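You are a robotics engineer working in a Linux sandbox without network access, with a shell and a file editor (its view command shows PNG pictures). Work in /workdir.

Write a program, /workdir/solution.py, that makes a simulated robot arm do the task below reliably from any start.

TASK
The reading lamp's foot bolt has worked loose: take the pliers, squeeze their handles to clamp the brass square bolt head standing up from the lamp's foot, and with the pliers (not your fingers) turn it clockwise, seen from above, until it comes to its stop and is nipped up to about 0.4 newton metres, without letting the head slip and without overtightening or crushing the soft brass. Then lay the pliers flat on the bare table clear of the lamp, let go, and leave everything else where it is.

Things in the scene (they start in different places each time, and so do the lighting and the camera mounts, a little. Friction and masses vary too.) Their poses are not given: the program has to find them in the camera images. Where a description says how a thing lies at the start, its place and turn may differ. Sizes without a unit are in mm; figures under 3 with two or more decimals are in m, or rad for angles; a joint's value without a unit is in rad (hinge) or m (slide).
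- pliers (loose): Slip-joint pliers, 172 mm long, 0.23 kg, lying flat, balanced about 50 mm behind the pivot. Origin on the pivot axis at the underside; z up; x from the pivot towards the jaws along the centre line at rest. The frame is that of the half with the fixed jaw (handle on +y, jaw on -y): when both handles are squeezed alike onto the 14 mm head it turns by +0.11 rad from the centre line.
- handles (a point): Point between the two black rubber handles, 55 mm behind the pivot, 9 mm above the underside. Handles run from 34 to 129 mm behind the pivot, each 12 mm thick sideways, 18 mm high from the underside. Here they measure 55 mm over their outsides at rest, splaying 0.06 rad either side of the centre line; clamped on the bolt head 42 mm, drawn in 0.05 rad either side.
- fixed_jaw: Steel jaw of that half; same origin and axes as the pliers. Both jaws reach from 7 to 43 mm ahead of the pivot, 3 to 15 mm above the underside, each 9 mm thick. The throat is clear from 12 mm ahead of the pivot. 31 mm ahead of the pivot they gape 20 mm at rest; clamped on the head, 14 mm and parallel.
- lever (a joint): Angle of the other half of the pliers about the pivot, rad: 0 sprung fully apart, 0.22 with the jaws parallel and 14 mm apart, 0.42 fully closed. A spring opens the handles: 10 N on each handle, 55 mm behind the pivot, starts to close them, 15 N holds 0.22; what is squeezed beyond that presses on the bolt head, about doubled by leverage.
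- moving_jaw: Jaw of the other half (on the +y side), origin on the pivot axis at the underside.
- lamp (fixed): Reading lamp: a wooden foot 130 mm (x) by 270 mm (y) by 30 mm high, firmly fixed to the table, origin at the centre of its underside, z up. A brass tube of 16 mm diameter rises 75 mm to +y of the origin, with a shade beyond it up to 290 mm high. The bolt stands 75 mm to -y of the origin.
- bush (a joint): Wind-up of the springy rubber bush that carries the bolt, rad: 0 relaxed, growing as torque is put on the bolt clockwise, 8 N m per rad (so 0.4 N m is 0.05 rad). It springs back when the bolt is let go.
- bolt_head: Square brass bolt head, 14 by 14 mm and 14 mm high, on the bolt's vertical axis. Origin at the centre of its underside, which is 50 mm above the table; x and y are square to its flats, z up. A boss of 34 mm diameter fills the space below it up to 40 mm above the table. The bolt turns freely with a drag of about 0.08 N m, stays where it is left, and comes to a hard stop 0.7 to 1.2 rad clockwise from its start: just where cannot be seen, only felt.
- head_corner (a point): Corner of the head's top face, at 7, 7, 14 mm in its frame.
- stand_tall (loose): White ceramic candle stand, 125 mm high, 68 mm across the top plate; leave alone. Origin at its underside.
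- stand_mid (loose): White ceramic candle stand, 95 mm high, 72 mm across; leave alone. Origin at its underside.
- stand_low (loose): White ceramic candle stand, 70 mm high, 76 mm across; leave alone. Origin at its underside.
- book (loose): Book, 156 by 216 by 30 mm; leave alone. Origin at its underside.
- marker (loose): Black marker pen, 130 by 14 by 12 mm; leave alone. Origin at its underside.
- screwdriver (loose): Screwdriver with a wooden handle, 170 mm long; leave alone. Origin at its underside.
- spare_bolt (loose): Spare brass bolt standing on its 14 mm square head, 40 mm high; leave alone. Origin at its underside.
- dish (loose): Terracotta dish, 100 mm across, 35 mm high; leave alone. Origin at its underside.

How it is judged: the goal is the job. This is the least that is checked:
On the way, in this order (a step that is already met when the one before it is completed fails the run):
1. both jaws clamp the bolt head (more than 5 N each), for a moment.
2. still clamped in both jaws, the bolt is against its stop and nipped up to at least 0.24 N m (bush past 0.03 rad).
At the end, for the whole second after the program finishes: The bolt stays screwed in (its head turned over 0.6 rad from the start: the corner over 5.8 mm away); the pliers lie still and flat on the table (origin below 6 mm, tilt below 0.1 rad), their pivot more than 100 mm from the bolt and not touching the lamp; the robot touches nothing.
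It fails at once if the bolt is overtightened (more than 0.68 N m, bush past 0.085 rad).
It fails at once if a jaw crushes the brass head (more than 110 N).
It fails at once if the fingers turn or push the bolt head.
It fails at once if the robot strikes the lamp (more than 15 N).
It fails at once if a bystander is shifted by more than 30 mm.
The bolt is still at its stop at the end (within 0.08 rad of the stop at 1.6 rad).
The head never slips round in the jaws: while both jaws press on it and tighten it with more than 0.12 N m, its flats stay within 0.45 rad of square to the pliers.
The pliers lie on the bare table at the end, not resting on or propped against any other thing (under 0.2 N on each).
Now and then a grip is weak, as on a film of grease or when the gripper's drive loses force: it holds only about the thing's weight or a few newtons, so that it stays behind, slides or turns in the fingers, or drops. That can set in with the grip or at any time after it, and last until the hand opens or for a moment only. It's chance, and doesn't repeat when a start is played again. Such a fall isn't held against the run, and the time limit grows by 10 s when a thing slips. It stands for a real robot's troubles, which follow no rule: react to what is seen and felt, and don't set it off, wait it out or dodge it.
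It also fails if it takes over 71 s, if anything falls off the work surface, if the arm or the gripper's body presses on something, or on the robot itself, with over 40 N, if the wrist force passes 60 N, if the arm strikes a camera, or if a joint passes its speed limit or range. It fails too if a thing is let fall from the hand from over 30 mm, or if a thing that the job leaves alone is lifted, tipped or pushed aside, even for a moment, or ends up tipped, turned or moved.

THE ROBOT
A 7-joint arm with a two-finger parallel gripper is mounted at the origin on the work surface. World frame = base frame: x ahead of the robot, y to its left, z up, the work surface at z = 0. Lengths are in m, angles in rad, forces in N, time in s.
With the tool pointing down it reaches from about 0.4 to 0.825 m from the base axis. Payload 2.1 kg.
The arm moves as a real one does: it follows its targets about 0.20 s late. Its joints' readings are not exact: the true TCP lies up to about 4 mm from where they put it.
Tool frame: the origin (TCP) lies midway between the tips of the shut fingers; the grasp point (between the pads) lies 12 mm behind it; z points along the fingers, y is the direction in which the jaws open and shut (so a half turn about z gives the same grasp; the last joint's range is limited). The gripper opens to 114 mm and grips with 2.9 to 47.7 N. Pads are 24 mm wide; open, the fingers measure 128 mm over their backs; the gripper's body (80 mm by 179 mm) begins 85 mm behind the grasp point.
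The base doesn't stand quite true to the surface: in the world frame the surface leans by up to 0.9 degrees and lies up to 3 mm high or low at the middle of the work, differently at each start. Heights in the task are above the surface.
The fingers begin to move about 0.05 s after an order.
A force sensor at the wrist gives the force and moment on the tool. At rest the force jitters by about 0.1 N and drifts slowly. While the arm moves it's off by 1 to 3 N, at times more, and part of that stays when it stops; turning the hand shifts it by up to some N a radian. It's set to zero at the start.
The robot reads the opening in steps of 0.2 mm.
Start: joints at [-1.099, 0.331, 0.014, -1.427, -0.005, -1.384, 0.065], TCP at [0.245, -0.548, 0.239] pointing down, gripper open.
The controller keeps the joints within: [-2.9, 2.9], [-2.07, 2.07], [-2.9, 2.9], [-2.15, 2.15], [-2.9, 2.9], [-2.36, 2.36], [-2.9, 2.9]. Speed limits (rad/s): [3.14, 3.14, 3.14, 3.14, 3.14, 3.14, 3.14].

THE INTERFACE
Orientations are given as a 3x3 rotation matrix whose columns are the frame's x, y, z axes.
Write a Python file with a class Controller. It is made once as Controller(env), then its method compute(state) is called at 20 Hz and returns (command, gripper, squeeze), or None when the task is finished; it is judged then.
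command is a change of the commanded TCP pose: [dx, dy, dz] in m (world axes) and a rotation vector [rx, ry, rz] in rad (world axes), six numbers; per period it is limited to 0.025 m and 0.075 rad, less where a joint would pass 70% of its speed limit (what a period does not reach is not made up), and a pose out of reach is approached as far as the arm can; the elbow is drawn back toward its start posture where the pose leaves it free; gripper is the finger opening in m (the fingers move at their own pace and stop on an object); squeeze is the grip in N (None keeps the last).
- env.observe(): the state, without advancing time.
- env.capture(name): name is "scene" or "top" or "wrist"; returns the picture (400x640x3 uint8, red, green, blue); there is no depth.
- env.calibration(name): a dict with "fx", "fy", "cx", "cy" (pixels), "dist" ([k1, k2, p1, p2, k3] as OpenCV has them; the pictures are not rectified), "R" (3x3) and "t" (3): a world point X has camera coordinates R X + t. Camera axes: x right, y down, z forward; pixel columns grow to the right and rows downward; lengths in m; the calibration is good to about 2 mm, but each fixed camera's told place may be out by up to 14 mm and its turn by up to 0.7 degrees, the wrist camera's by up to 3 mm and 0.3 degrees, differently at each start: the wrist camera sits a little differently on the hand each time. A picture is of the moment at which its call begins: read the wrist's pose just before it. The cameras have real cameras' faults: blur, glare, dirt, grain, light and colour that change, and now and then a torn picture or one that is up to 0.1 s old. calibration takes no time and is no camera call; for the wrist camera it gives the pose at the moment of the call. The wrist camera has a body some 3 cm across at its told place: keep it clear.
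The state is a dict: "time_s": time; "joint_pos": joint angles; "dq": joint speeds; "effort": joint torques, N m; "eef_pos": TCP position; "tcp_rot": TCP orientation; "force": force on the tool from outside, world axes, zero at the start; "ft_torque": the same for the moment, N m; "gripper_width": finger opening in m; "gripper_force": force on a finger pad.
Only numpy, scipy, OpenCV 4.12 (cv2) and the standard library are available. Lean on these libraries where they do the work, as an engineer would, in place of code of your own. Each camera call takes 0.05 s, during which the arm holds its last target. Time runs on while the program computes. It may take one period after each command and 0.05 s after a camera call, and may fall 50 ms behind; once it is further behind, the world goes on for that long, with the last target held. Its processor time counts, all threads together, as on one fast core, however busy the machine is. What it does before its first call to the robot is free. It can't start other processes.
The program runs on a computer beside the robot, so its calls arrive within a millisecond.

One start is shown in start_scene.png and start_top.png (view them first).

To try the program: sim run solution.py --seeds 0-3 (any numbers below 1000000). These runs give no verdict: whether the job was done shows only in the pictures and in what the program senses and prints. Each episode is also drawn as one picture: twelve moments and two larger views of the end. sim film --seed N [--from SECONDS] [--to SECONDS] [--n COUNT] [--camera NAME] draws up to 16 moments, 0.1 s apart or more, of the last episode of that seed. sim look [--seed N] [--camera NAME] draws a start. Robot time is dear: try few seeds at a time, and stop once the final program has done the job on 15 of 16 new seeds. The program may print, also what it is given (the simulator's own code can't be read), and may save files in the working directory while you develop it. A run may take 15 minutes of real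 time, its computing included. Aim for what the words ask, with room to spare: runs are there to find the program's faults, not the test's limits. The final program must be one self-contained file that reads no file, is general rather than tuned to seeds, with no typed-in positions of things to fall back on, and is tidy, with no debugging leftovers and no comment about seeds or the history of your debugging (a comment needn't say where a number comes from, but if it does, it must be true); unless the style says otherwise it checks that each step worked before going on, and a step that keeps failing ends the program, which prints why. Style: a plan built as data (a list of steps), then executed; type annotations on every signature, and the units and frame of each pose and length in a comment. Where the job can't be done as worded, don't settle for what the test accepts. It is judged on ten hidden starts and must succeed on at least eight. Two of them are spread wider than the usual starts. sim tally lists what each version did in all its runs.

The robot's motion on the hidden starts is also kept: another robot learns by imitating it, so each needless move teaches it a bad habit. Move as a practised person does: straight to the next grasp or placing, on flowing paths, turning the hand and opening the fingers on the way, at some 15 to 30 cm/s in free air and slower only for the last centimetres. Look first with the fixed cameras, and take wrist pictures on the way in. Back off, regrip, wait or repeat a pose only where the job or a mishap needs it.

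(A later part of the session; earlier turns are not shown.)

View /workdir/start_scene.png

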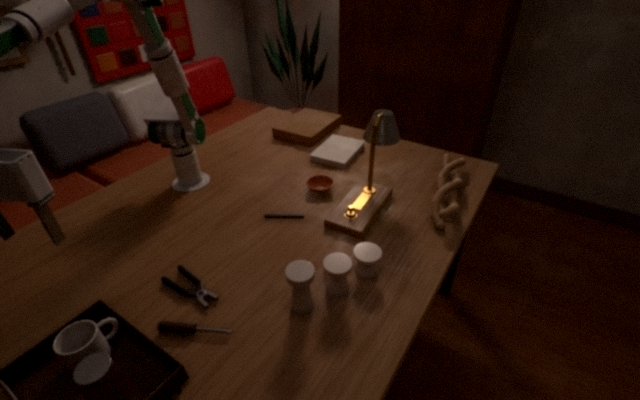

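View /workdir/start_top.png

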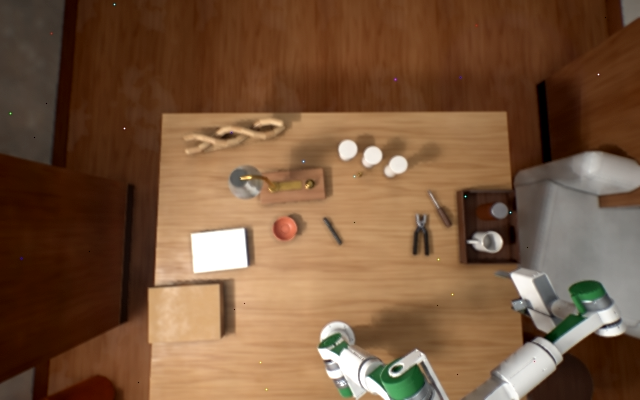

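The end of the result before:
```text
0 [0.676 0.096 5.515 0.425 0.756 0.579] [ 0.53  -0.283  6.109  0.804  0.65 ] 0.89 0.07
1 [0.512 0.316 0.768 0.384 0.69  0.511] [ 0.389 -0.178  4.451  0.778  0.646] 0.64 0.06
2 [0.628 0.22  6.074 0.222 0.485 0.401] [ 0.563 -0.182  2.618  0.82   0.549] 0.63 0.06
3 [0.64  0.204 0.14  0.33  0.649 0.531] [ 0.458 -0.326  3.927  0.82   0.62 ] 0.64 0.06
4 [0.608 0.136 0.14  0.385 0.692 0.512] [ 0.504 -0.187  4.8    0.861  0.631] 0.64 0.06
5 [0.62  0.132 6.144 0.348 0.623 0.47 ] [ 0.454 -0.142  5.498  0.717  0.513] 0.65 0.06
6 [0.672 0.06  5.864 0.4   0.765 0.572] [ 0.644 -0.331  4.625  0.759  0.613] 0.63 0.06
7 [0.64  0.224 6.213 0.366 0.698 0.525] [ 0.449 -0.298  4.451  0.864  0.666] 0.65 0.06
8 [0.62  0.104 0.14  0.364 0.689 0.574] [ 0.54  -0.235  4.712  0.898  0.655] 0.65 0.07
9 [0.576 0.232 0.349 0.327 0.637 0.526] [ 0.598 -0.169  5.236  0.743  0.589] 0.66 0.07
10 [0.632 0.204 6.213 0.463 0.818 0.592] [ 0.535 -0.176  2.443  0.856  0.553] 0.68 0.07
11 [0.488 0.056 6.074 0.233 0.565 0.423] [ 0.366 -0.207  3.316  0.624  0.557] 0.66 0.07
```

```bash
cd /workdir; (sed '/^if __name__/,$d' dev/coarse.py; cat <<'E'
import pickle,time
from scipy.spatial.transform import Rotation as Ro
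def down(y): return np.array([[np.cos(y),np.sin(y),0],[np.sin(y),-np.cos(y),0],[0,0,-1]])
class Controller:
    def __init__(s,env): s.env=env;s.g=s.run();s.log=[];s.pics=[]
    def compute(s,st):
        s.st=st
        c=next(s.g,None); s.log.append((st,s.p.copy(),s.y))
        return c
    def snap(s,tag):
        st=s.env.observe();c=s.env.calibration('wrist');s.pics.append((tag,st,c,s.env.capture('wrist')))
    def go(s,p,y,T,tag=None):
        p0,y0=s.p.copy(),s.y;n=int(T*20)
        for i in range(1,n+1):
            u=i/n;u=u*u*(3-2*u);q=p0+u*(np.array(p)-p0);yy=y0+u*(y-y0);R=down(yy)
            c=np.r_[q-s.p,Ro.from_matrix(R@s.R.T).as_rotvec()];s.p,s.y,s.R=q,yy,R
            if tag and i%6==0:s.snap(tag)
            yield c,.078,20
    def run(s):
        s.p=np.array(s.st['eef_pos']);s.R=np.array(s.st['tcp_rot']);s.y=np.arctan2(s.R[1,0],s.R[0,0])
        V=[(s.env.calibration(n),s.env.capture(n).astype(np.float32)) for n in('top','scene')]
        l=find_lamp(V);p=find_pliers(*V[0]);print(l,p)
        g=np.array(p[:2])+rot(p[2])@[-.055,0];rad=np.arctan2(g[1],g[0]);y=rad+(p[2]-rad+np.pi)%(2*np.pi)-np.pi
        if abs(y-rad)>2.5:y=rad+np.sign(y-rad)*3.25
        yield from s.go([*g,.2],y,3.5,'p0')
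        yield from s.go([*g,.06],y,1.2,'p1')
        yield from s.go([*g,.06],y,1.2,'p2')
        print(y,s.st['joint_pos'],s.st['eef_pos']-s.p,Ro.from_matrix(s.st['tcp_rot']@s.R.T).as_rotvec())
        yield from s.go([*g,.17],y,.8)
        b=np.array(l[:2])+rot(l[2])@[0,-.075];y=(l[2]+1.2+np.pi)%(2*np.pi)-np.pi
        g=b+rot(y)@[-.12,0]
        yield from s.go([*g,.17],y,3.5,'b0')
        yield from s.go([*g,.08],y,1.2,'b1')
        yield from s.go([*g,.08],y,.6,'b2')
        yield from s.go([*(b+rot(y)@[-.086,0]),.055],y,.9,'b3')
        yield from s.go(s.p,y,.6,'b4')
        pickle.dump((l,p,s.log,s.pics),open('data/w_%03d.pkl'%(p[0]*1000),'wb'))
E
) > dev/probe1.py; time sim run dev/probe1.py --seeds 2,6,9,11; ls data
```

```text
seed 2: ran (17.74 s, 0.79 s of it while the program computed)
  peaks (forces smoothed over 0.04 s; joint_speed as a share of its limit): {'wrist_N': 0.8, 'joint_speed': 0.35}
  printed:
    (np.float64(0.6200000000000003), np.float64(0.22400000000000064), np.float64(6.003932626860493), np.float32(0.16439974), np.float32(0.4400317), np.float32(0.33298934)) (np.float64(0.5627609076372695), np.float64(-0.18249999999999972), np.float64(2.617993877991494), 0.7966864109039307, 0.5372472405433655)
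    2.9186436677123933 [-0.63689897  0.50971113  0.48938035 -1.61138507 -0.25482292 -1.08882375
     -2.78588968] [-0.0028784  -0.00318179  0.00216786] [ 0.00645675  0.00265931 -0.21356682]
seed 6: ran (17.75 s, 0.8 s of it while the program computed)
  peaks (forces smoothed over 0.04 s; joint_speed as a share of its limit): {'wrist_N': 0.93, 'joint_speed': 0.28}
  printed:
    (np.float64(0.6720000000000004), np.float64(0.0600000000000005), np.float64(5.8643062867009474), np.float32(0.38028753), np.float32(0.7444141), np.float32(0.53991663)) (np.float64(0.644252303061851), np.float64(-0.33083637201794486), np.float64(4.625122517784973), 0.7539278268814087, 0.6145479083061218)
    -1.6580627893946125 [-0.39547098  0.65449939  0.07114753 -1.34222991 -0.05361813 -1.15134892
      1.34198518] [-0.00167903 -0.00224159  0.00175581] [-0.00378729  0.00633954 -0.00084122]
seed 9: ran (17.7 s, 0.75 s of it while the program computed)
  peaks (forces smoothed over 0.04 s; joint_speed as a share of its limit): {'wrist_N': 0.72, 'joint_speed': 0.29}
  printed:
    (np.float64(0.5760000000000003), np.float64(0.23200000000000065), np.float64(0.3490658503988659), np.float32(0.29274583), np.float32(0.5875331), np.float32(0.493698)) (np.float64(0.5975000000000003), np.float64(-0.16923909236273055), np.float64(5.235987755982988), 0.7342560887336731, 0.5742126107215881)
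    -1.0471975511965983 [-0.19294038  0.42102987  0.06124825 -1.71435995 -0.03782591 -1.00277939
      0.93149613] [-7.12649497e-05 -1.56139494e-03  4.33948324e-03] [-0.00740599 -0.00347004 -0.00109867]
seed 11: ran (17.67 s, 0.72 s of it while the program computed)
  peaks (forces smoothed over 0.04 s; joint_speed as a share of its limit): {'wrist_N': 0.83, 'joint_speed': 0.57}
  printed:
    (np.float64(0.48800000000000027), np.float64(0.056000000000000494), np.float64(6.073745796940266), np.float32(0.24654177), np.float32(0.5197745), np.float32(0.3921185)) (np.float64(0.36565326662047526), np.float64(-0.20746687163967772), np.float64(3.316125578789226), 0.6518803834915161, 0.5379335880279541)
    -3.6905345629720516 [ 0.31391493  0.54758215 -0.92233539 -1.86274838  0.53329604 -1.00918727
      2.76014141] [-0.00960098 -0.01208091 -0.00031414] [0.02102833 0.00123221 0.08895549]
seed 2 drawn, picture: /workdir/pics/film_16_2.png
seed 6 drawn, picture: /workdir/pics/film_16_6.png
seed 9 drawn, picture: /workdir/pics/film_16_9.png
seed 11 drawn, picture: /workdir/pics/film_16_11.png
4 run
s0.pkl
s1.pkl
s10.pkl
s11.pkl
s2.pkl
s3.pkl
s4.pkl
s5.pkl
s6.pkl
s7.pkl
s8.pkl
s9.pkl
w_365.pkl
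w_562.pkl
w_597.pkl
w_644.pkl

real	0m32.304s
user	0m0.022s
sys	0m0.008s
```

```bash
cd /workdir; cat > dev/v2.py <<'E'
import pickle, numpy as np, cv2
np.set_printoptions(precision=3,suppress=True,linewidth=200)
rows=[]
for n in [562,644,597,365]:
    l,p,log,pics=pickle.load(open(f'data/w_{n}.pkl','rb'))
    rows.append([[x for x in pics if x[0]==t][-1][3] for t in ['p0','p2','b0','b2','b4']])
cv2.imwrite('pics/a.png',np.vstack([np.hstack(r[:2]) for r in rows])[...,::-1])
cv2.imwrite('pics/b.png',np.vstack([np.hstack(r[2:]) for r in rows])[...,::-1])
l,p,log,pics=pickle.load(open(f'data/w_562.pkl','rb'))
for st,p,y in log[:6]+log[6::5]:
    R=st['tcp_rot'];print('%.2f'%st['time_s'],p,(st['eef_pos']-p)*1e3,'%.3f %.3f'%(y,np.arctan2(R[1,0],R[0,0])),st['force'],st['ft_torque'],st['joint_pos'][[2,6]])
E
python3 dev/v2.py; python3 -c "import matplotlib"
```

View /workdir/pics/a.png

View /workdir/pics/b.png

```text
0.00 [ 0.248 -0.544  0.236] [-0.22  -0.203  0.022] -1.145 -1.148 [0. 0. 0.] [ 0.001  0.003 -0.001] [0.017 0.066]
0.94 [ 0.249 -0.544  0.236] [-0.594 -0.677  0.085] -1.138 -1.147 [0.165 0.066 0.025] [ 0.01  -0.017  0.001] [0.017 0.066]
0.99 [ 0.25  -0.543  0.236] [-1.742 -1.683  0.309] -1.126 -1.147 [0.593 0.387 0.03 ] [ 0.013 -0.033  0.003] [0.017 0.066]
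1.04 [ 0.251 -0.541  0.236] [-3.565 -3.568  1.047] -1.109 -1.146 [-0.008 -0.154  0.508] [ 0.006 -0.007  0.006] [0.017 0.066]
1.09 [ 0.253 -0.54   0.236] [-5.38  -5.911  1.911] -1.089 -1.144 [ 0.42  -0.582  0.571] [-0.01  -0.023  0.001] [0.017 0.065]
1.14 [ 0.256 -0.538  0.236] [-7.68  -8.027  2.497] -1.063 -1.138 [-0.053 -0.695  0.846] [ 0.006 -0.015  0.01 ] [0.017 0.06 ]
1.24 [ 0.258 -0.535  0.235] [-10.289  -9.619   2.898] -1.034 -1.120 [0.004 0.281 0.392] [ 0.008 -0.004 -0.002] [0.018 0.045]
1.49 [ 0.276 -0.518  0.234] [-21.842 -19.469   3.824] -0.830 -1.025 [ 0.872 -0.812 -0.99 ] [-0.006  0.026  0.002] [ 0.034 -0.029]
1.79 [ 0.302 -0.495  0.231] [-26.755 -24.946   4.543] -0.545 -0.812 [-0.189  0.02  -0.788] [ 0.009 -0.014 -0.002] [ 0.068 -0.19 ]
2.09 [ 0.333 -0.466  0.228] [-31.09  -28.917   5.088] -0.195 -0.511 [ 1.078  0.639 -0.329] [ 0.007 -0.019 -0.006] [ 0.114 -0.42 ]
2.39 [ 0.368 -0.434  0.224] [-33.564 -31.359   5.438] 0.200 -0.148 [-1.708  1.191  0.093] [ 0.    -0.016 -0.002] [ 0.167 -0.697]
2.69 [ 0.406 -0.399  0.221] [-35.627 -32.688   5.511] 0.625 0.241 [-1.296  0.523 -1.187] [ 0.015 -0.025  0.001] [ 0.22  -0.991]
2.99 [ 0.445 -0.363  0.217] [-35.857 -32.905   5.844] 1.060 0.629 [0.359 0.217 0.359] [ 0.022 -0.026  0.005] [ 0.268 -1.277]
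3.24 [ 0.483 -0.328  0.213] [-42.665 -38.435   7.839] 1.487 0.940 [-0.551 -1.133 -0.836] [-0.008 -0.001  0.007] [ 0.308 -1.502]
3.54 [ 0.519 -0.295  0.209] [-41.038 -34.56    5.916] 1.890 1.323 [1.874 2.528 0.406] [ 0.037 -0.032  0.009] [ 0.356 -1.781]
3.84 [ 0.551 -0.265  0.206] [-35.617 -31.343   5.504] 2.250 1.704 [-2.324  1.218  1.953] [ 0.042 -0.031  0.01 ] [ 0.401 -2.067]
4.14 [ 0.578 -0.24   0.203] [-29.582 -25.833   4.905] 2.550 2.073 [-2.761  1.138  0.076] [ 0.057 -0.037  0.011] [ 0.438 -2.35 ]
4.44 [ 0.597 -0.222  0.201] [-22.592 -19.588   4.138] 2.771 2.374 [-1.406  0.625  0.005] [ 0.057 -0.027  0.025] [ 0.461 -2.585]
4.74 [ 0.608 -0.212  0.2  ] [-15.078 -13.094   3.325] 2.897 2.585 [-0.561 -0.041  0.825] [ 0.039 -0.036  0.027] [ 0.485 -2.749]
4.99 [ 0.61  -0.21   0.197] [-7.262 -5.969  5.508] 2.919 2.678 [-2.074 -0.342 -1.738] [ 0.037 -0.035  0.028] [ 0.512 -2.814]
5.29 [ 0.61  -0.21   0.171] [-1.586 -3.695 24.284] 2.919 2.704 [-1.832  0.702 -0.805] [ 0.015 -0.02   0.027] [ 0.523 -2.828]
5.54 [ 0.61 -0.21  0.13] [-1.803 -3.221 40.535] 2.919 2.706 [-3.19   0.2    1.025] [ 0.036 -0.025  0.027] [ 0.521 -2.823]
5.84 [ 0.61  -0.21   0.089] [-2.815 -3.944 40.142] 2.919 2.704 [-1.917  0.173  1.269] [ 0.024 -0.016  0.024] [ 0.509 -2.811]
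6.14 [ 0.61  -0.21   0.063] [-2.672 -3.36  25.783] 2.919 2.705 [-2.115  0.059 -0.113] [ 0.031 -0.021  0.022] [ 0.498 -2.796]
6.44 [ 0.61 -0.21  0.06] [-2.919 -3.149  5.402] 2.919 2.705 [-1.291  0.555  0.131] [ 0.024 -0.025  0.021] [ 0.49  -2.787]
6.74 [ 0.61 -0.21  0.06] [-2.742 -3.211  2.551] 2.919 2.705 [-1.51   0.102 -0.054] [ 0.022 -0.015  0.02 ] [ 0.489 -2.786]
7.04 [ 0.61 -0.21  0.06] [-2.841 -3.195  2.244] 2.919 2.705 [-1.621 -0.019 -0.013] [ 0.028 -0.026  0.029] [ 0.489 -2.786]
7.29 [ 0.61 -0.21  0.06] [-2.873 -3.19   2.18 ] 2.919 2.705 [-1.767  0.057  0.138] [ 0.025 -0.02   0.026] [ 0.489 -2.786]
7.59 [ 0.61 -0.21  0.06] [-2.884 -3.188  2.166] 2.919 2.705 [-1.766  0.194  0.191] [ 0.026 -0.019  0.024] [ 0.489 -2.786]
7.89 [ 0.61  -0.21   0.077] [ -2.9    -3.186 -15.015] 2.919 2.705 [-1.764 -0.118  0.03 ] [ 0.029 -0.029  0.032] [ 0.489 -2.786]
8.14 [ 0.61  -0.21   0.125] [ -6.094  -2.37  -44.813] 2.919 2.706 [-1.738 -0.009  0.659] [ 0.02  -0.014  0.024] [ 0.496 -2.794]
8.39 [ 0.61  -0.21   0.165] [ -2.09   -3.013 -37.824] 2.919 2.705 [-0.225  0.227 -1.147] [ 0.03  -0.014  0.021] [ 0.513 -2.808]
8.64 [ 0.61  -0.209  0.17 ] [-1.627 -4.413 -6.662] 2.908 2.705 [-0.197 -0.85   0.173] [ 0.031 -0.017  0.022] [ 0.526 -2.818]
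8.94 [ 0.607 -0.2    0.17 ] [ -0.47  -10.543   1.822] 2.846 2.683 [-1.75   0.073 -0.418] [ 0.004 -0.005  0.02 ] [ 0.528 -2.797]
9.24 [ 0.603 -0.186  0.17 ] [  1.812 -14.793   3.42 ] 2.738 2.607 [-1.07   0.884 -0.675] [ 0.031 -0.01   0.025] [ 0.514 -2.714]
9.49 [ 0.597 -0.166  0.17 ] [  3.952 -22.025   3.363] 2.590 2.512 [-1.071 -0.394 -0.545] [ 0.023 -0.023  0.026] [ 0.481 -2.615]
9.79 [ 0.589 -0.143  0.17 ] [  4.904 -25.427   3.399] 2.413 2.362 [-1.866 -0.975 -0.379] [ 0.016 -0.014  0.031] [ 0.422 -2.458]
10.09 [ 0.581 -0.116  0.17 ] [  5.284 -27.297   3.482] 2.215 2.176 [-0.527 -0.437  0.816] [ 0.013 -0.012  0.015] [ 0.361 -2.257]
10.39 [ 0.572 -0.088  0.17 ] [  5.314 -26.08    3.606] 2.005 1.976 [-2.196  0.774  0.038] [ 0.033 -0.028  0.025] [ 0.308 -2.031]
10.69 [ 0.563 -0.06   0.17 ] [  4.916 -25.754   3.701] 1.792 1.752 [-0.007  3.125  0.033] [ 0.05  -0.011  0.013] [ 0.257 -1.776]
10.99 [ 0.554 -0.032  0.17 ] [  5.993 -21.117   3.717] 1.583 1.535 [-0.759  1.326  0.099] [ 0.055 -0.015  0.004] [ 0.219 -1.517]
11.24 [ 0.546 -0.006  0.17 ] [  6.549 -24.489   3.67 ] 1.389 1.365 [-1.421  0.124  0.584] [ 0.028 -0.023  0.013] [ 0.189 -1.314]
11.54 [0.539 0.017 0.17 ] [  5.278 -21.254   3.689] 1.217 1.170 [-0.31  -0.013  0.396] [ 0.022 -0.026  0.004] [ 0.16  -1.078]
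11.84 [0.533 0.036 0.17 ] [  3.792 -16.818   3.707] 1.077 0.994 [-0.194 -0.169  0.313] [ 0.021 -0.021  0.012] [ 0.136 -0.863]
12.14 [0.529 0.049 0.17 ] [  2.052 -11.285   3.721] 0.977 0.850 [-0.379  1.584 -1.013] [ 0.021 -0.025 -0.   ] [ 0.116 -0.686]
12.44 [0.527 0.056 0.17 ] [ 0.091 -5.112  3.664] 0.926 0.755 [0.061 1.159 0.278] [ 0.037 -0.019  0.003] [ 0.1   -0.569]
12.69 [0.527 0.056 0.166] [-2.006 -3.297  6.592] 0.921 0.716 [-0.555  0.752  0.525] [ 0.027 -0.025  0.001] [ 0.083 -0.526]
12.99 [0.527 0.056 0.147] [-2.606 -3.131 19.607] 0.921 0.707 [-0.303  1.007  0.484] [ 0.018 -0.02   0.004] [ 0.068 -0.519]
13.29 [0.527 0.056 0.119] [-2.958 -3.15  23.115] 0.921 0.706 [-0.057  2.474 -0.101] [ 0.02  -0.019  0.006] [ 0.056 -0.52 ]
13.54 [0.527 0.056 0.094] [-2.749 -3.143 25.9  ] 0.921 0.707 [-0.841  1.891 -0.237] [ 0.022 -0.023  0.   ] [ 0.047 -0.521]
13.84 [0.527 0.056 0.08 ] [-2.824 -3.161 15.077] 0.921 0.707 [-0.276  0.295 -0.123] [ 0.024 -0.025  0.003] [ 0.037 -0.522]
14.14 [0.527 0.056 0.08 ] [-2.894 -3.182  3.521] 0.921 0.707 [-0.064  1.509  0.285] [ 0.027 -0.031  0.004] [ 0.029 -0.524]
14.44 [0.527 0.056 0.08 ] [-2.986 -3.197  2.222] 0.921 0.707 [-0.212  1.298  0.255] [ 0.023 -0.022  0.002] [ 0.022 -0.526]
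14.74 [0.527 0.057 0.079] [-4.32  -4.239  2.554] 0.921 0.707 [-0.242  1.472  0.238] [ 0.023 -0.019  0.008] [ 0.015 -0.528]
15.04 [0.534 0.065 0.072] [-9.421 -9.779  7.011] 0.921 0.708 [-1.047  0.81   0.181] [ 0.02  -0.023  0.004] [ 0.011 -0.525]
15.29 [0.542 0.076 0.061] [-10.83  -13.508  11.216] 0.921 0.706 [-0.951  1.223  0.608] [ 0.018 -0.024  0.001] [ 0.011 -0.513]
15.59 [0.547 0.083 0.055] [ -7.663 -10.274   7.997] 0.921 0.706 [-0.597  1.127  0.403] [ 0.032 -0.026 -0.001] [ 0.012 -0.496]
15.89 [0.547 0.083 0.055] [-3.431 -3.569  2.749] 0.921 0.708 [-0.281  1.628  0.332] [ 0.022 -0.029  0.006] [ 0.013 -0.487]
16.19 [0.547 0.083 0.055] [-2.892 -2.639  2.225] 0.921 0.708 [-0.485  1.388  0.305] [ 0.02  -0.031  0.005] [ 0.009 -0.487]
Traceback (most recent call last):
  File "<string>", line 1, in <module>
    import matplotlib
ModuleNotFoundError: No module named 'matplotlib'
```

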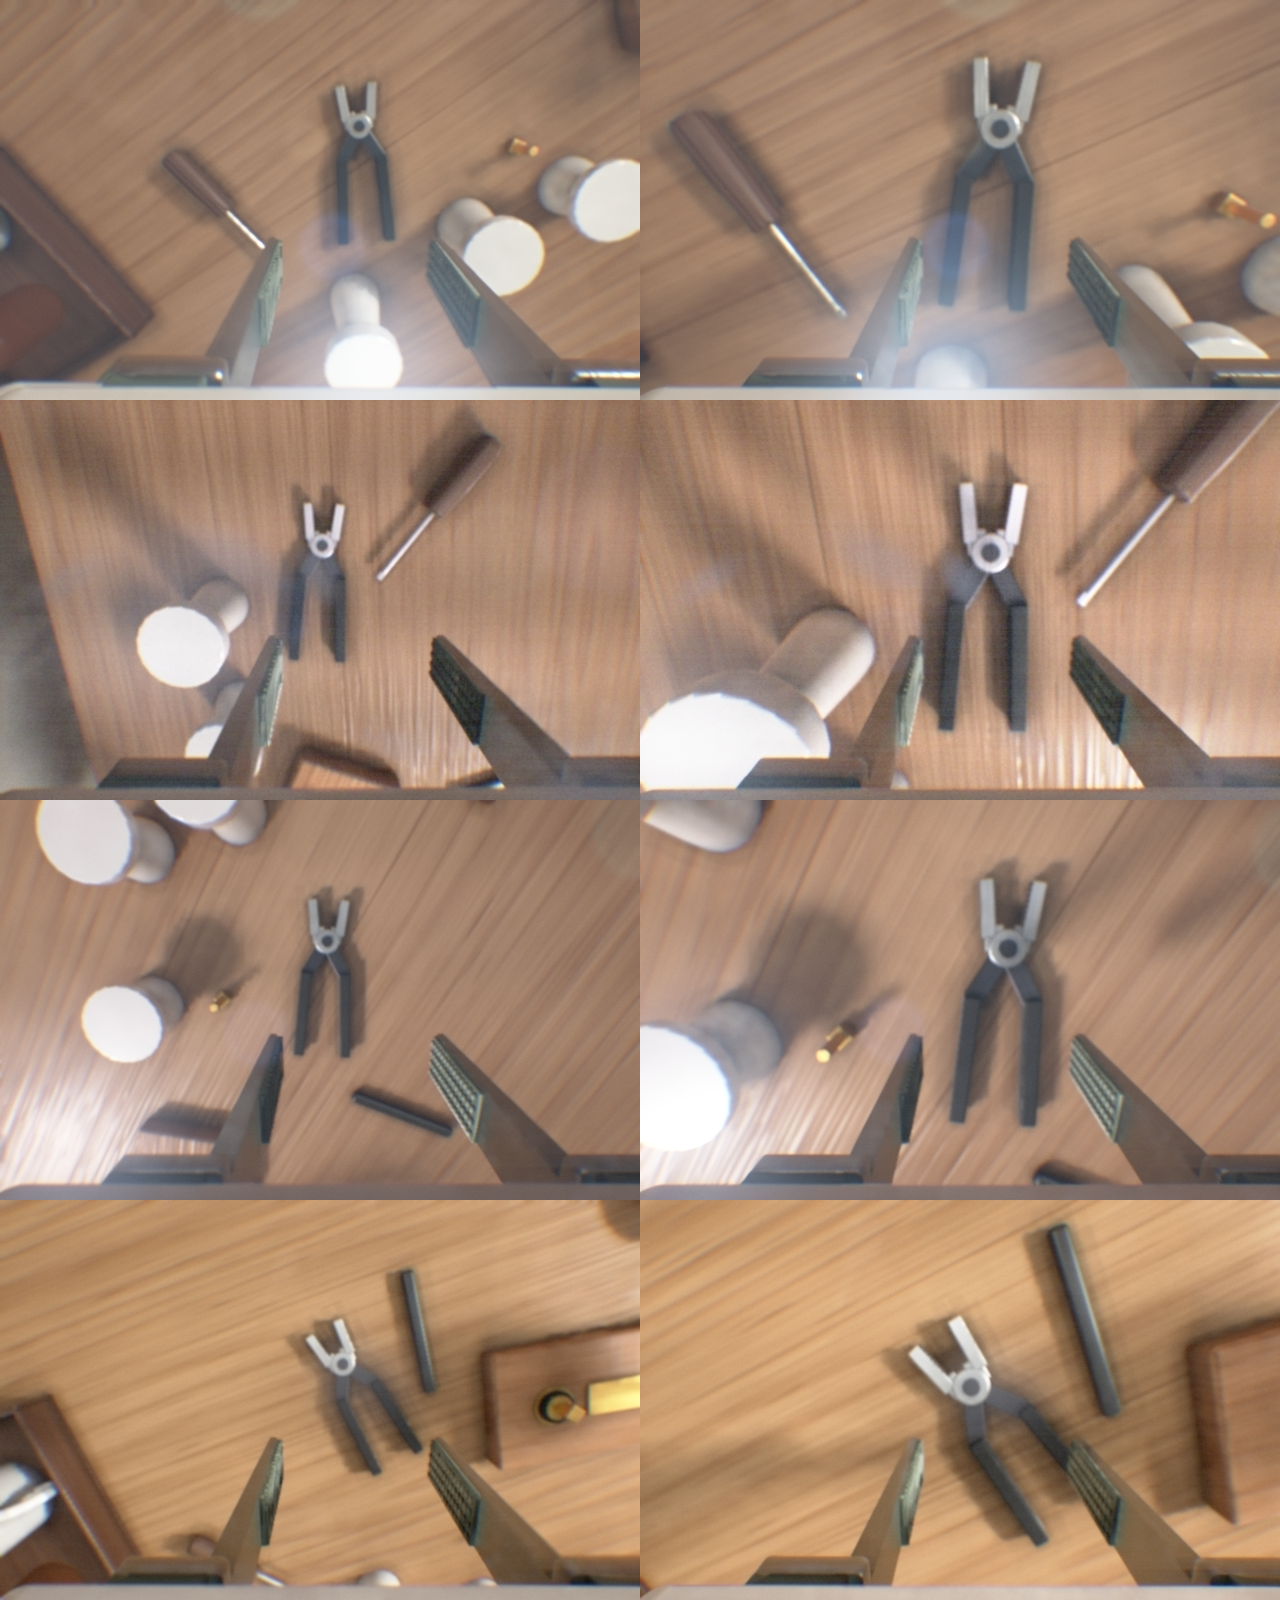

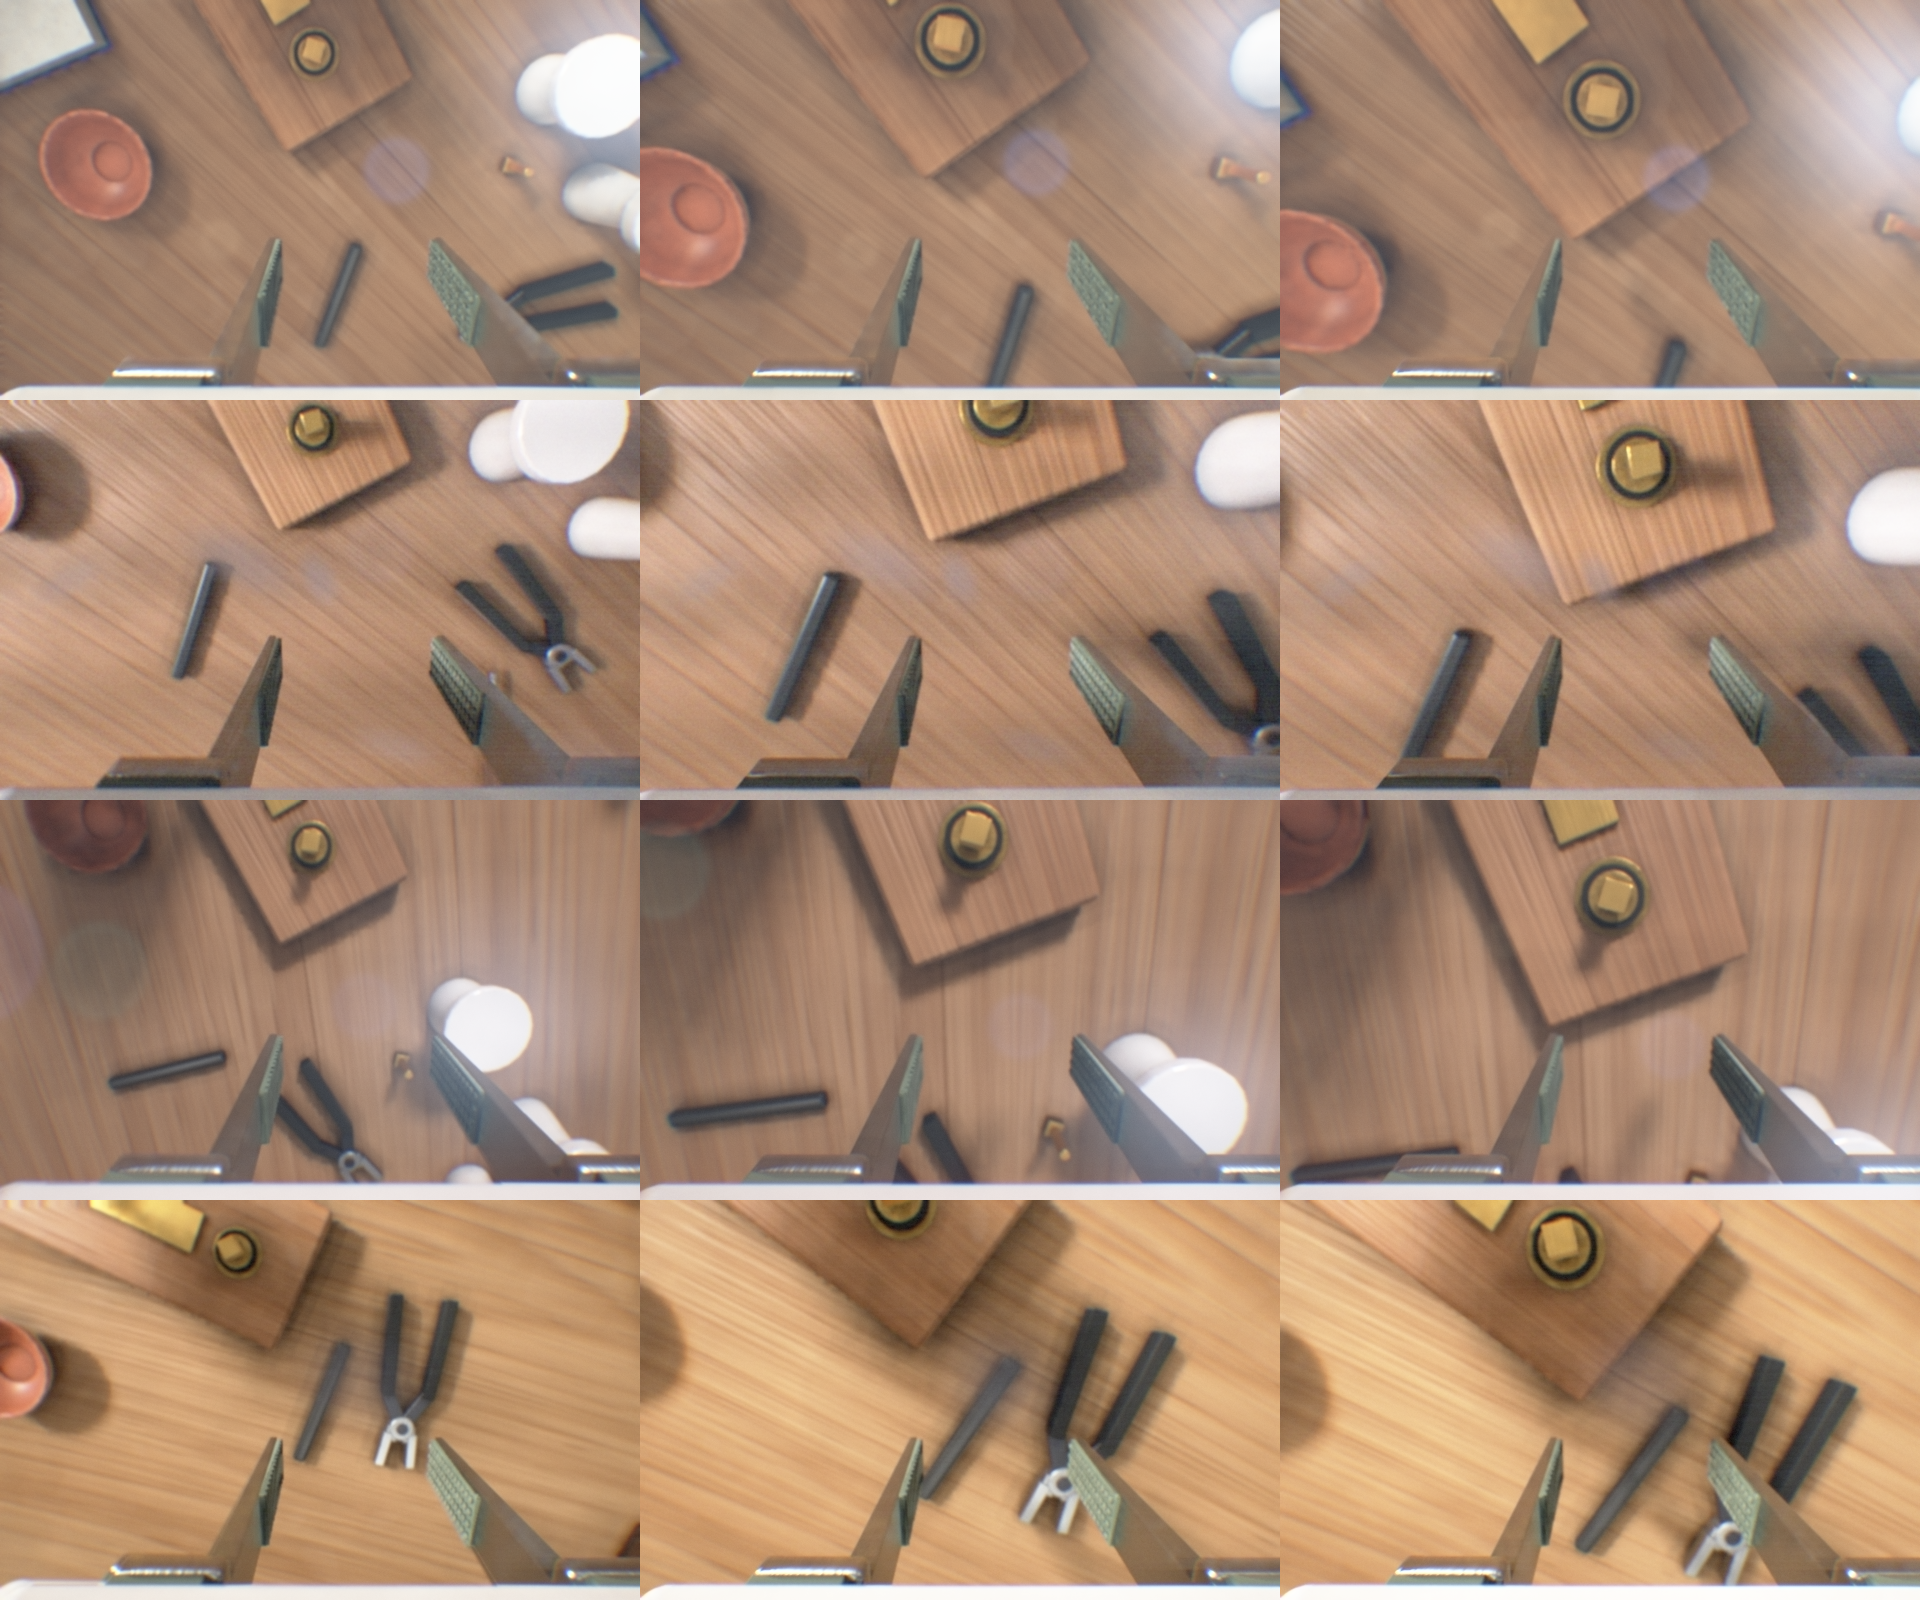

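```bash
cd /workdir; cat > dev/v3.py <<'E'
import pickle, numpy as np, cv2,sys,itertools
sys.path.insert(0,'dev');from coarse import *
o=[]
for s,n,(x0,y0) in [(8,'scene',(0,120)),(3,'top',(480,240)),(9,'scene',(0,130))]:
    d=pickle.load(open(f'data/s{s}.pkl','rb'));im=np.mean(d[n][1],0)[y0:y0+125,x0:x0+100]
    im=cv2.resize(np.clip(im*255/np.percentile(im,99.5),0,255).astype(np.uint8),None,fx=6,fy=6,interpolation=cv2.INTER_CUBIC)
    R=d['st']['tcp_rot'];p=d['st']['eef_pos']
    f=lambda P:((proj(d[n][0],np.array(P)/1e3@R.T+p)-[x0,y0]+.5)*6).astype(np.int32)
    for z in(-97,-125):cv2.polylines(im,[f([[40,89,z],[40,-89,z],[-40,-89,z],[-40,89,z]])],True,(0,255,0))
    cv2.polylines(im,[f([[0,57,-97],[0,57,0],[0,-57,0],[0,-57,-97]])],False,(255,0,0))
    o.append(im)
cv2.imwrite('pics/a.png',np.hstack(o)[...,::-1])
o=[];o2=[]
for n in [562,644,597,365]:
    l,p,log,pics=pickle.load(open(f'data/w_{n}.pkl','rb'))
    _,st,c,im=[x for x in pics if x[0]=='p2'][-1]
    X,Y=np.meshgrid(np.arange(-.15,.07,.00025),np.arange(.05,-.05,-.00025));Q=np.stack([X,Y],-1)@rot(p[2]).T+p[:2]
    o.append(cv2.remap(im,proj(c,np.dstack([Q,X*0+.018])),None,cv2.INTER_CUBIC))
    r=[]
    for t,k in [('b0',-3),('b0',-1),('b1',1),('b4',-1)]:
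        _,st,c,im=[x for x in pics if x[0]==t][k]
        X,Y=np.meshgrid(np.arange(-.04,.04,.0002),np.arange(.04,-.04,-.0002)-.075);Q=np.stack([X,Y],-1)@rot(l[2]).T+l[:2]
        r.append(cv2.remap(im,proj(c,np.dstack([Q,X*0+.064])),None,cv2.INTER_CUBIC))
    o2.append(np.hstack(r))
cv2.imwrite('pics/b.png',np.vstack([np.hstack(o[:2]),np.hstack(o[2:])])[...,::-1])
cv2.imwrite('pics/c.png',np.vstack(o2)[...,::-1])
E
python3 dev/v3.py; sim film --seed 6 --from 6 --to 12 --n 4
```

View /workdir/pics/a.png

View /workdir/pics/b.png

View /workdir/pics/c.png

View /workdir/pics/film_16_6.png

```text
picture: /workdir/pics/part_0_6.png
```

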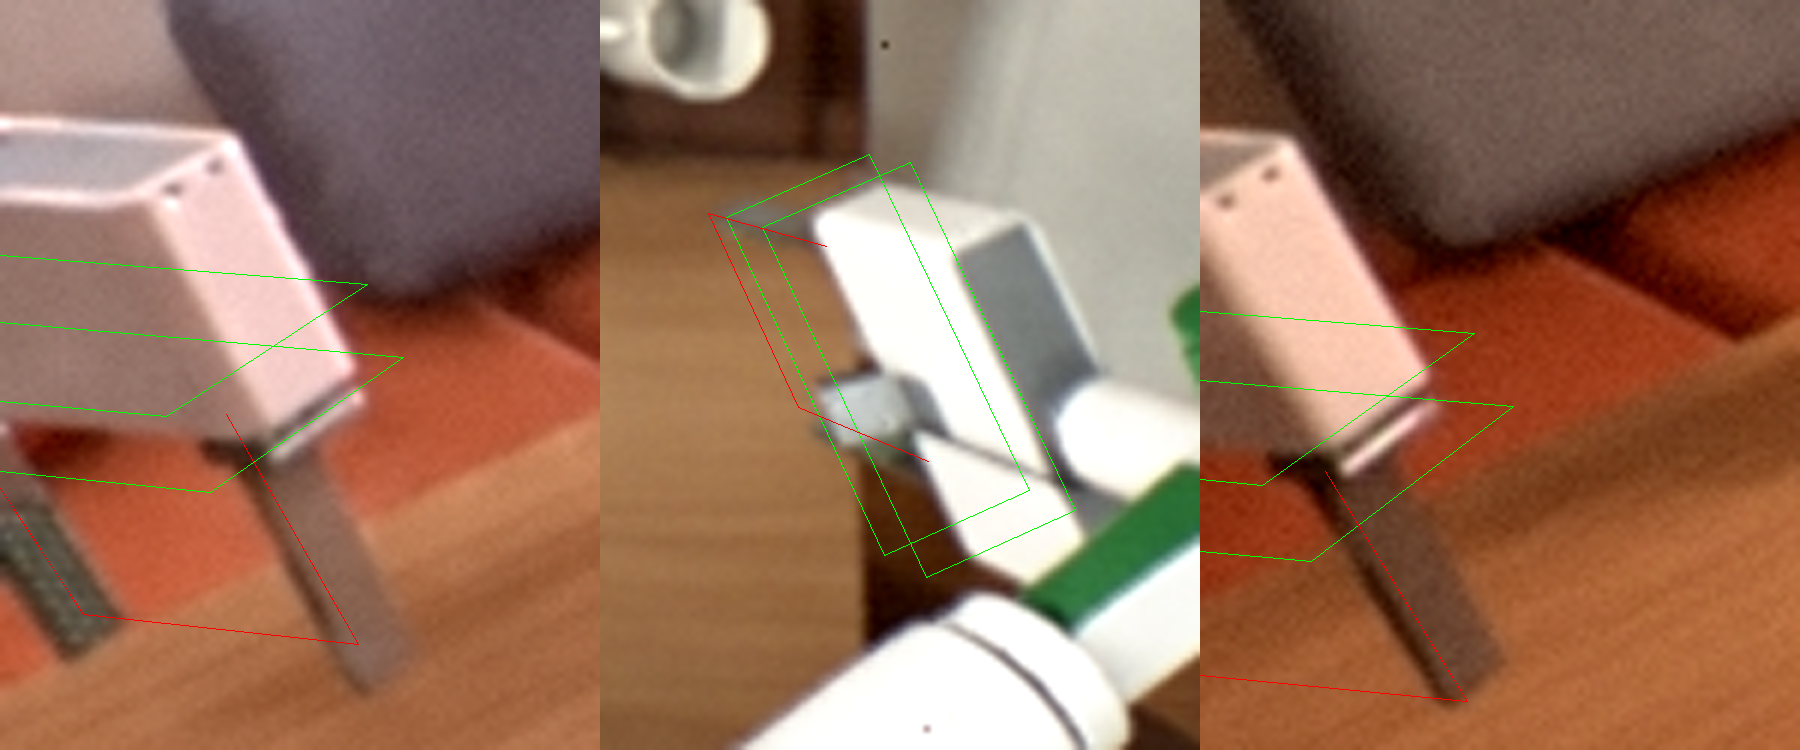

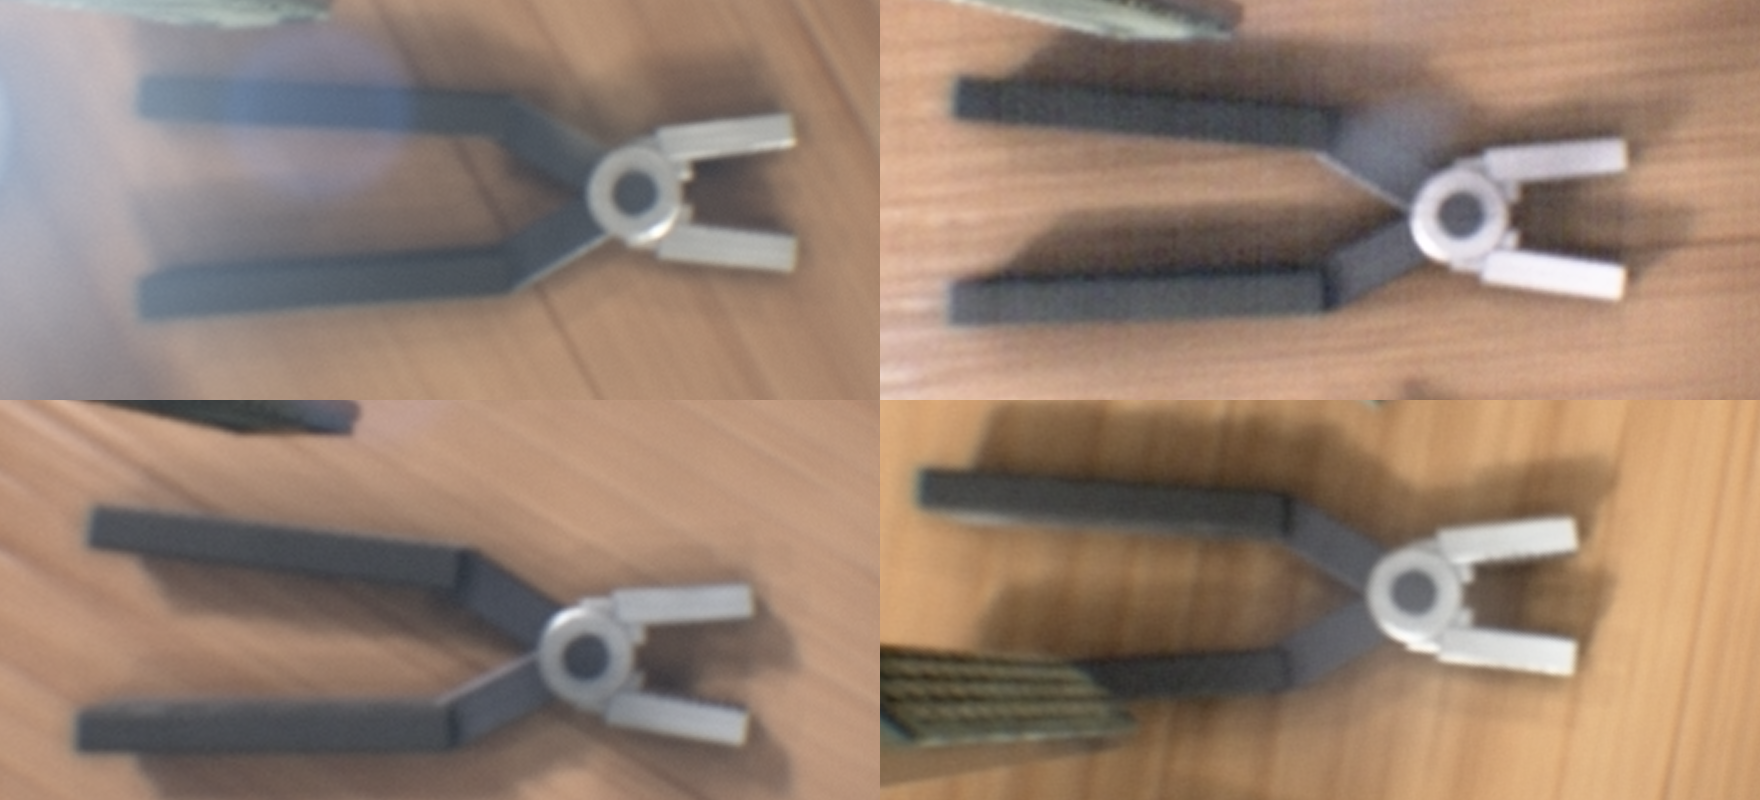

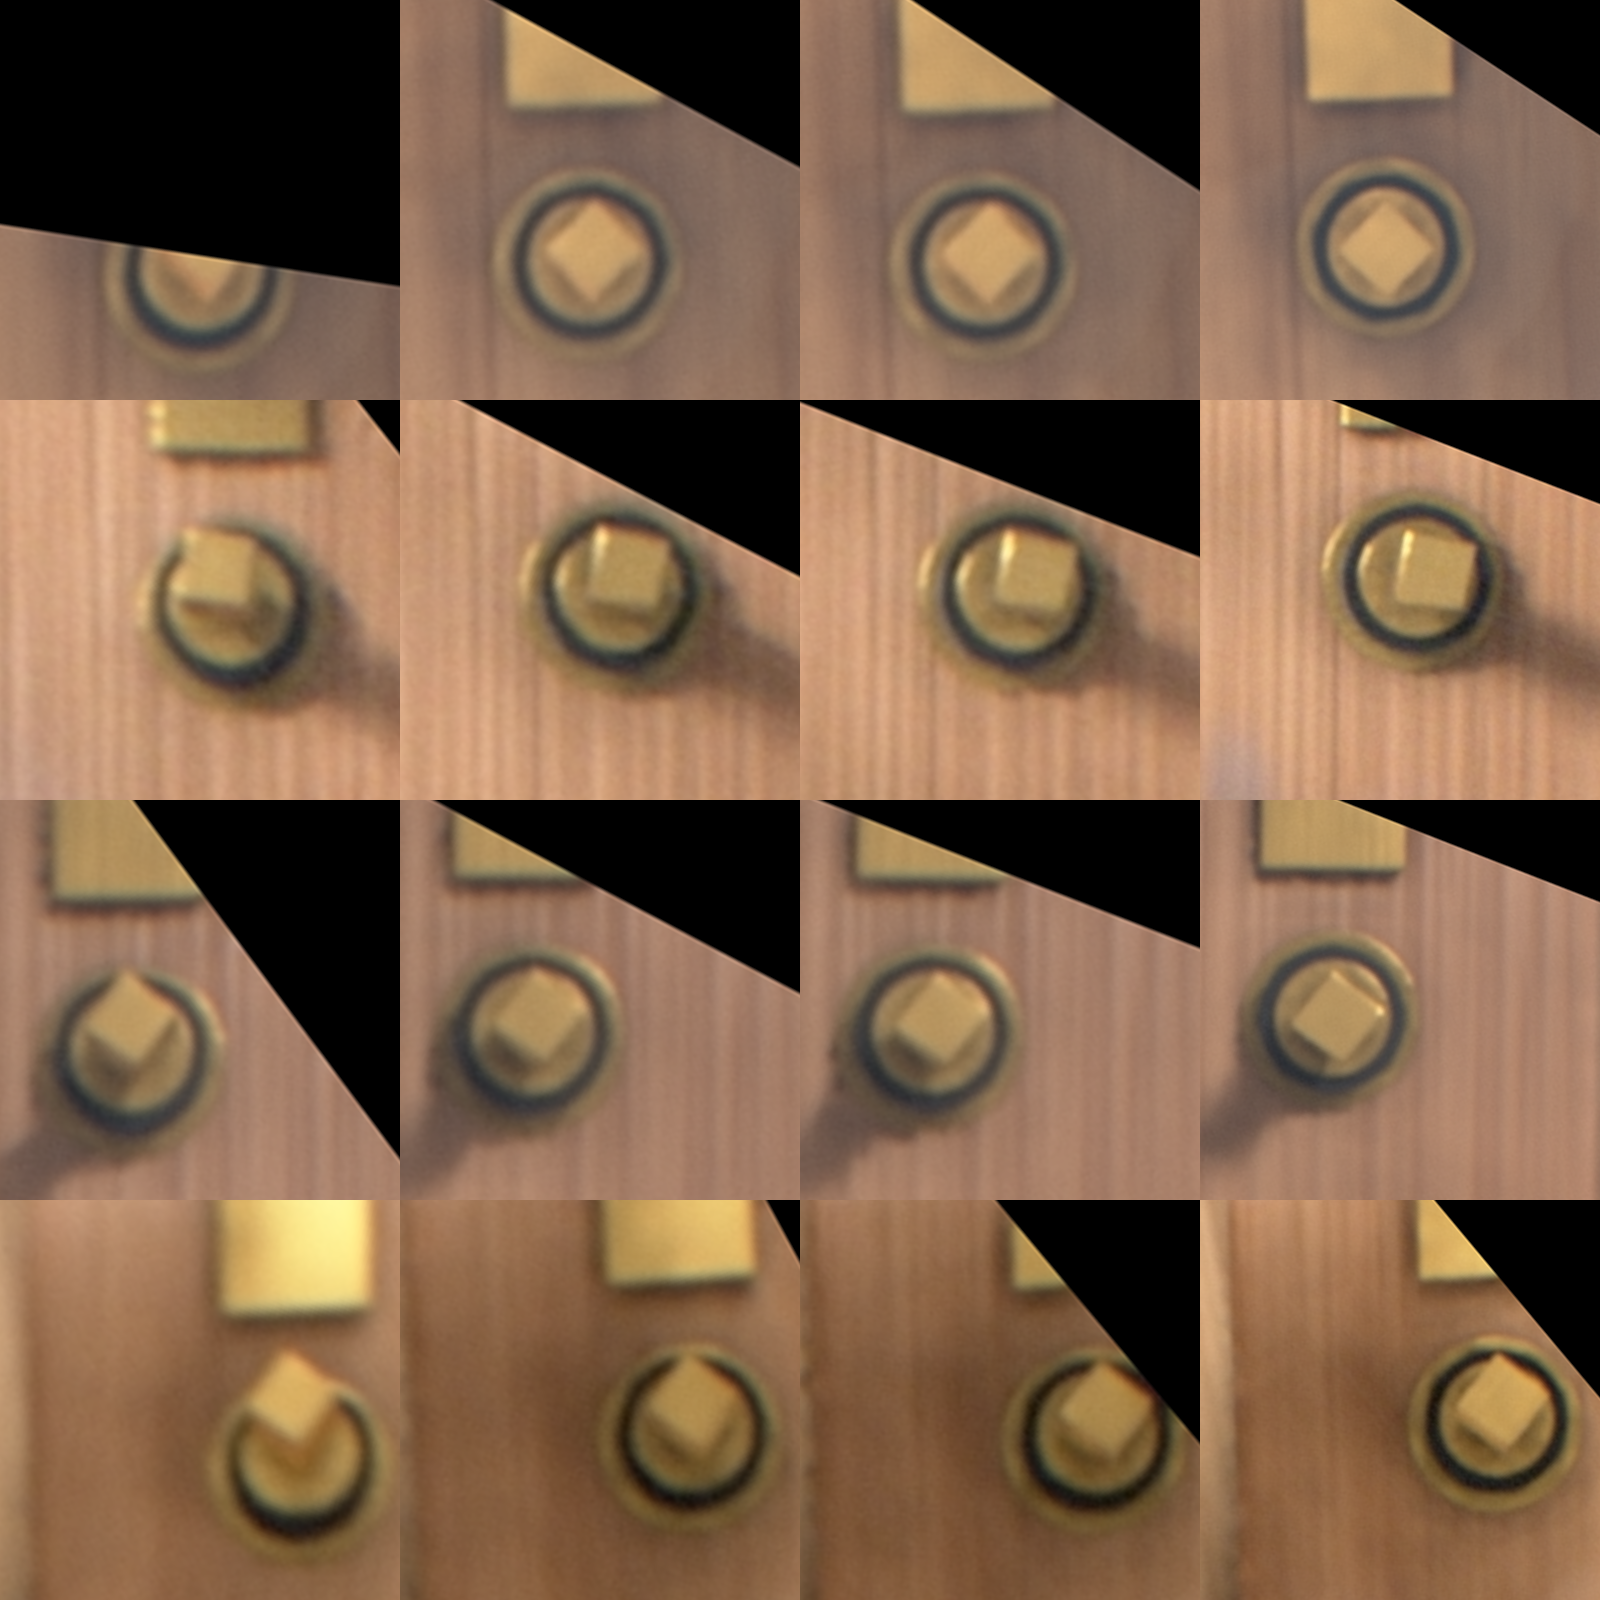

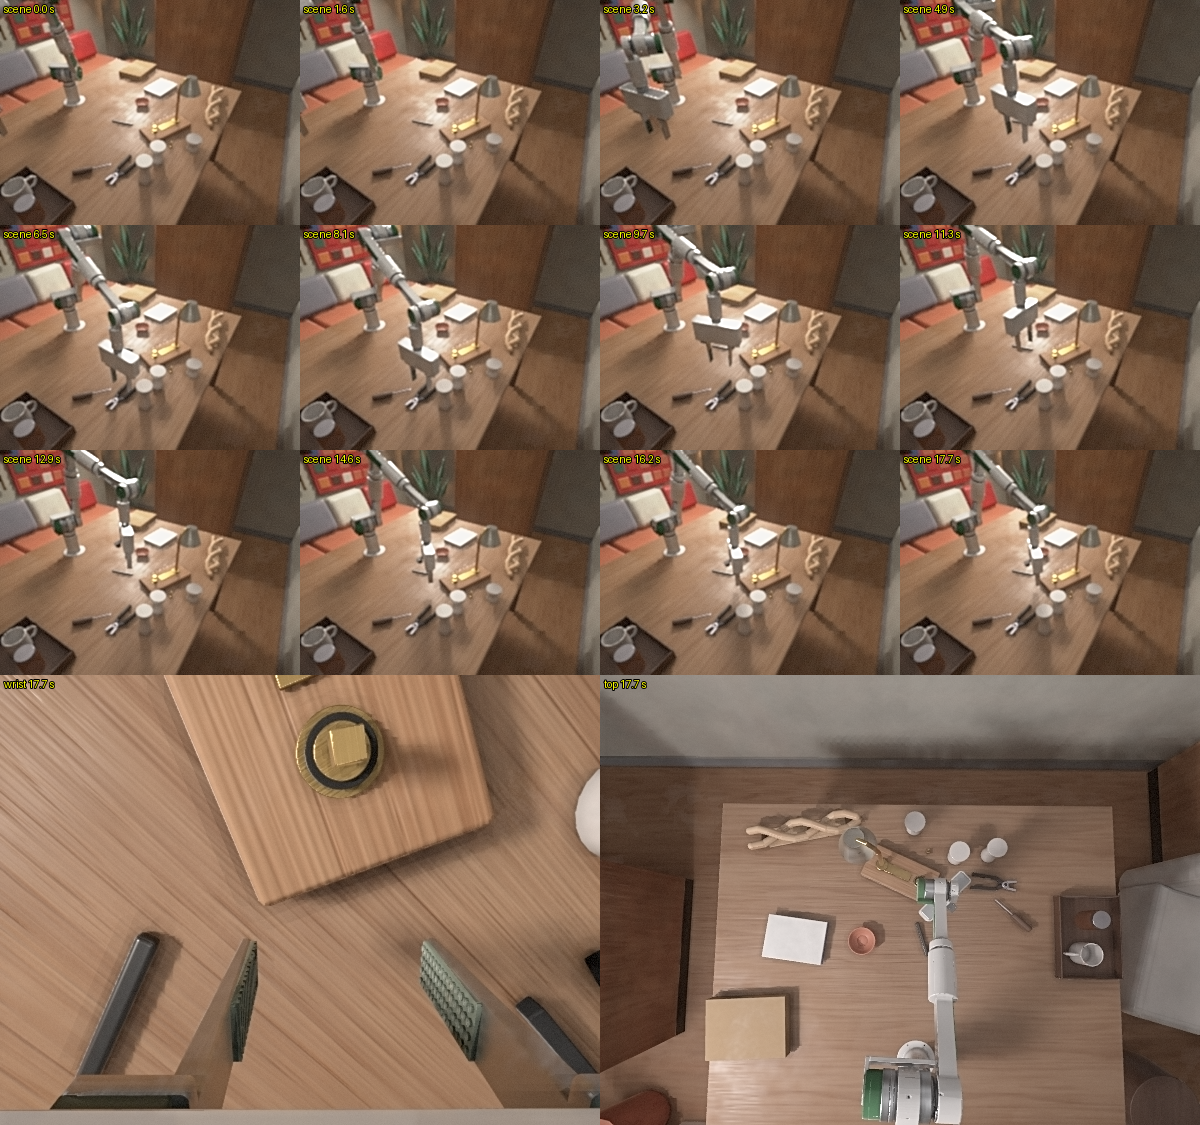

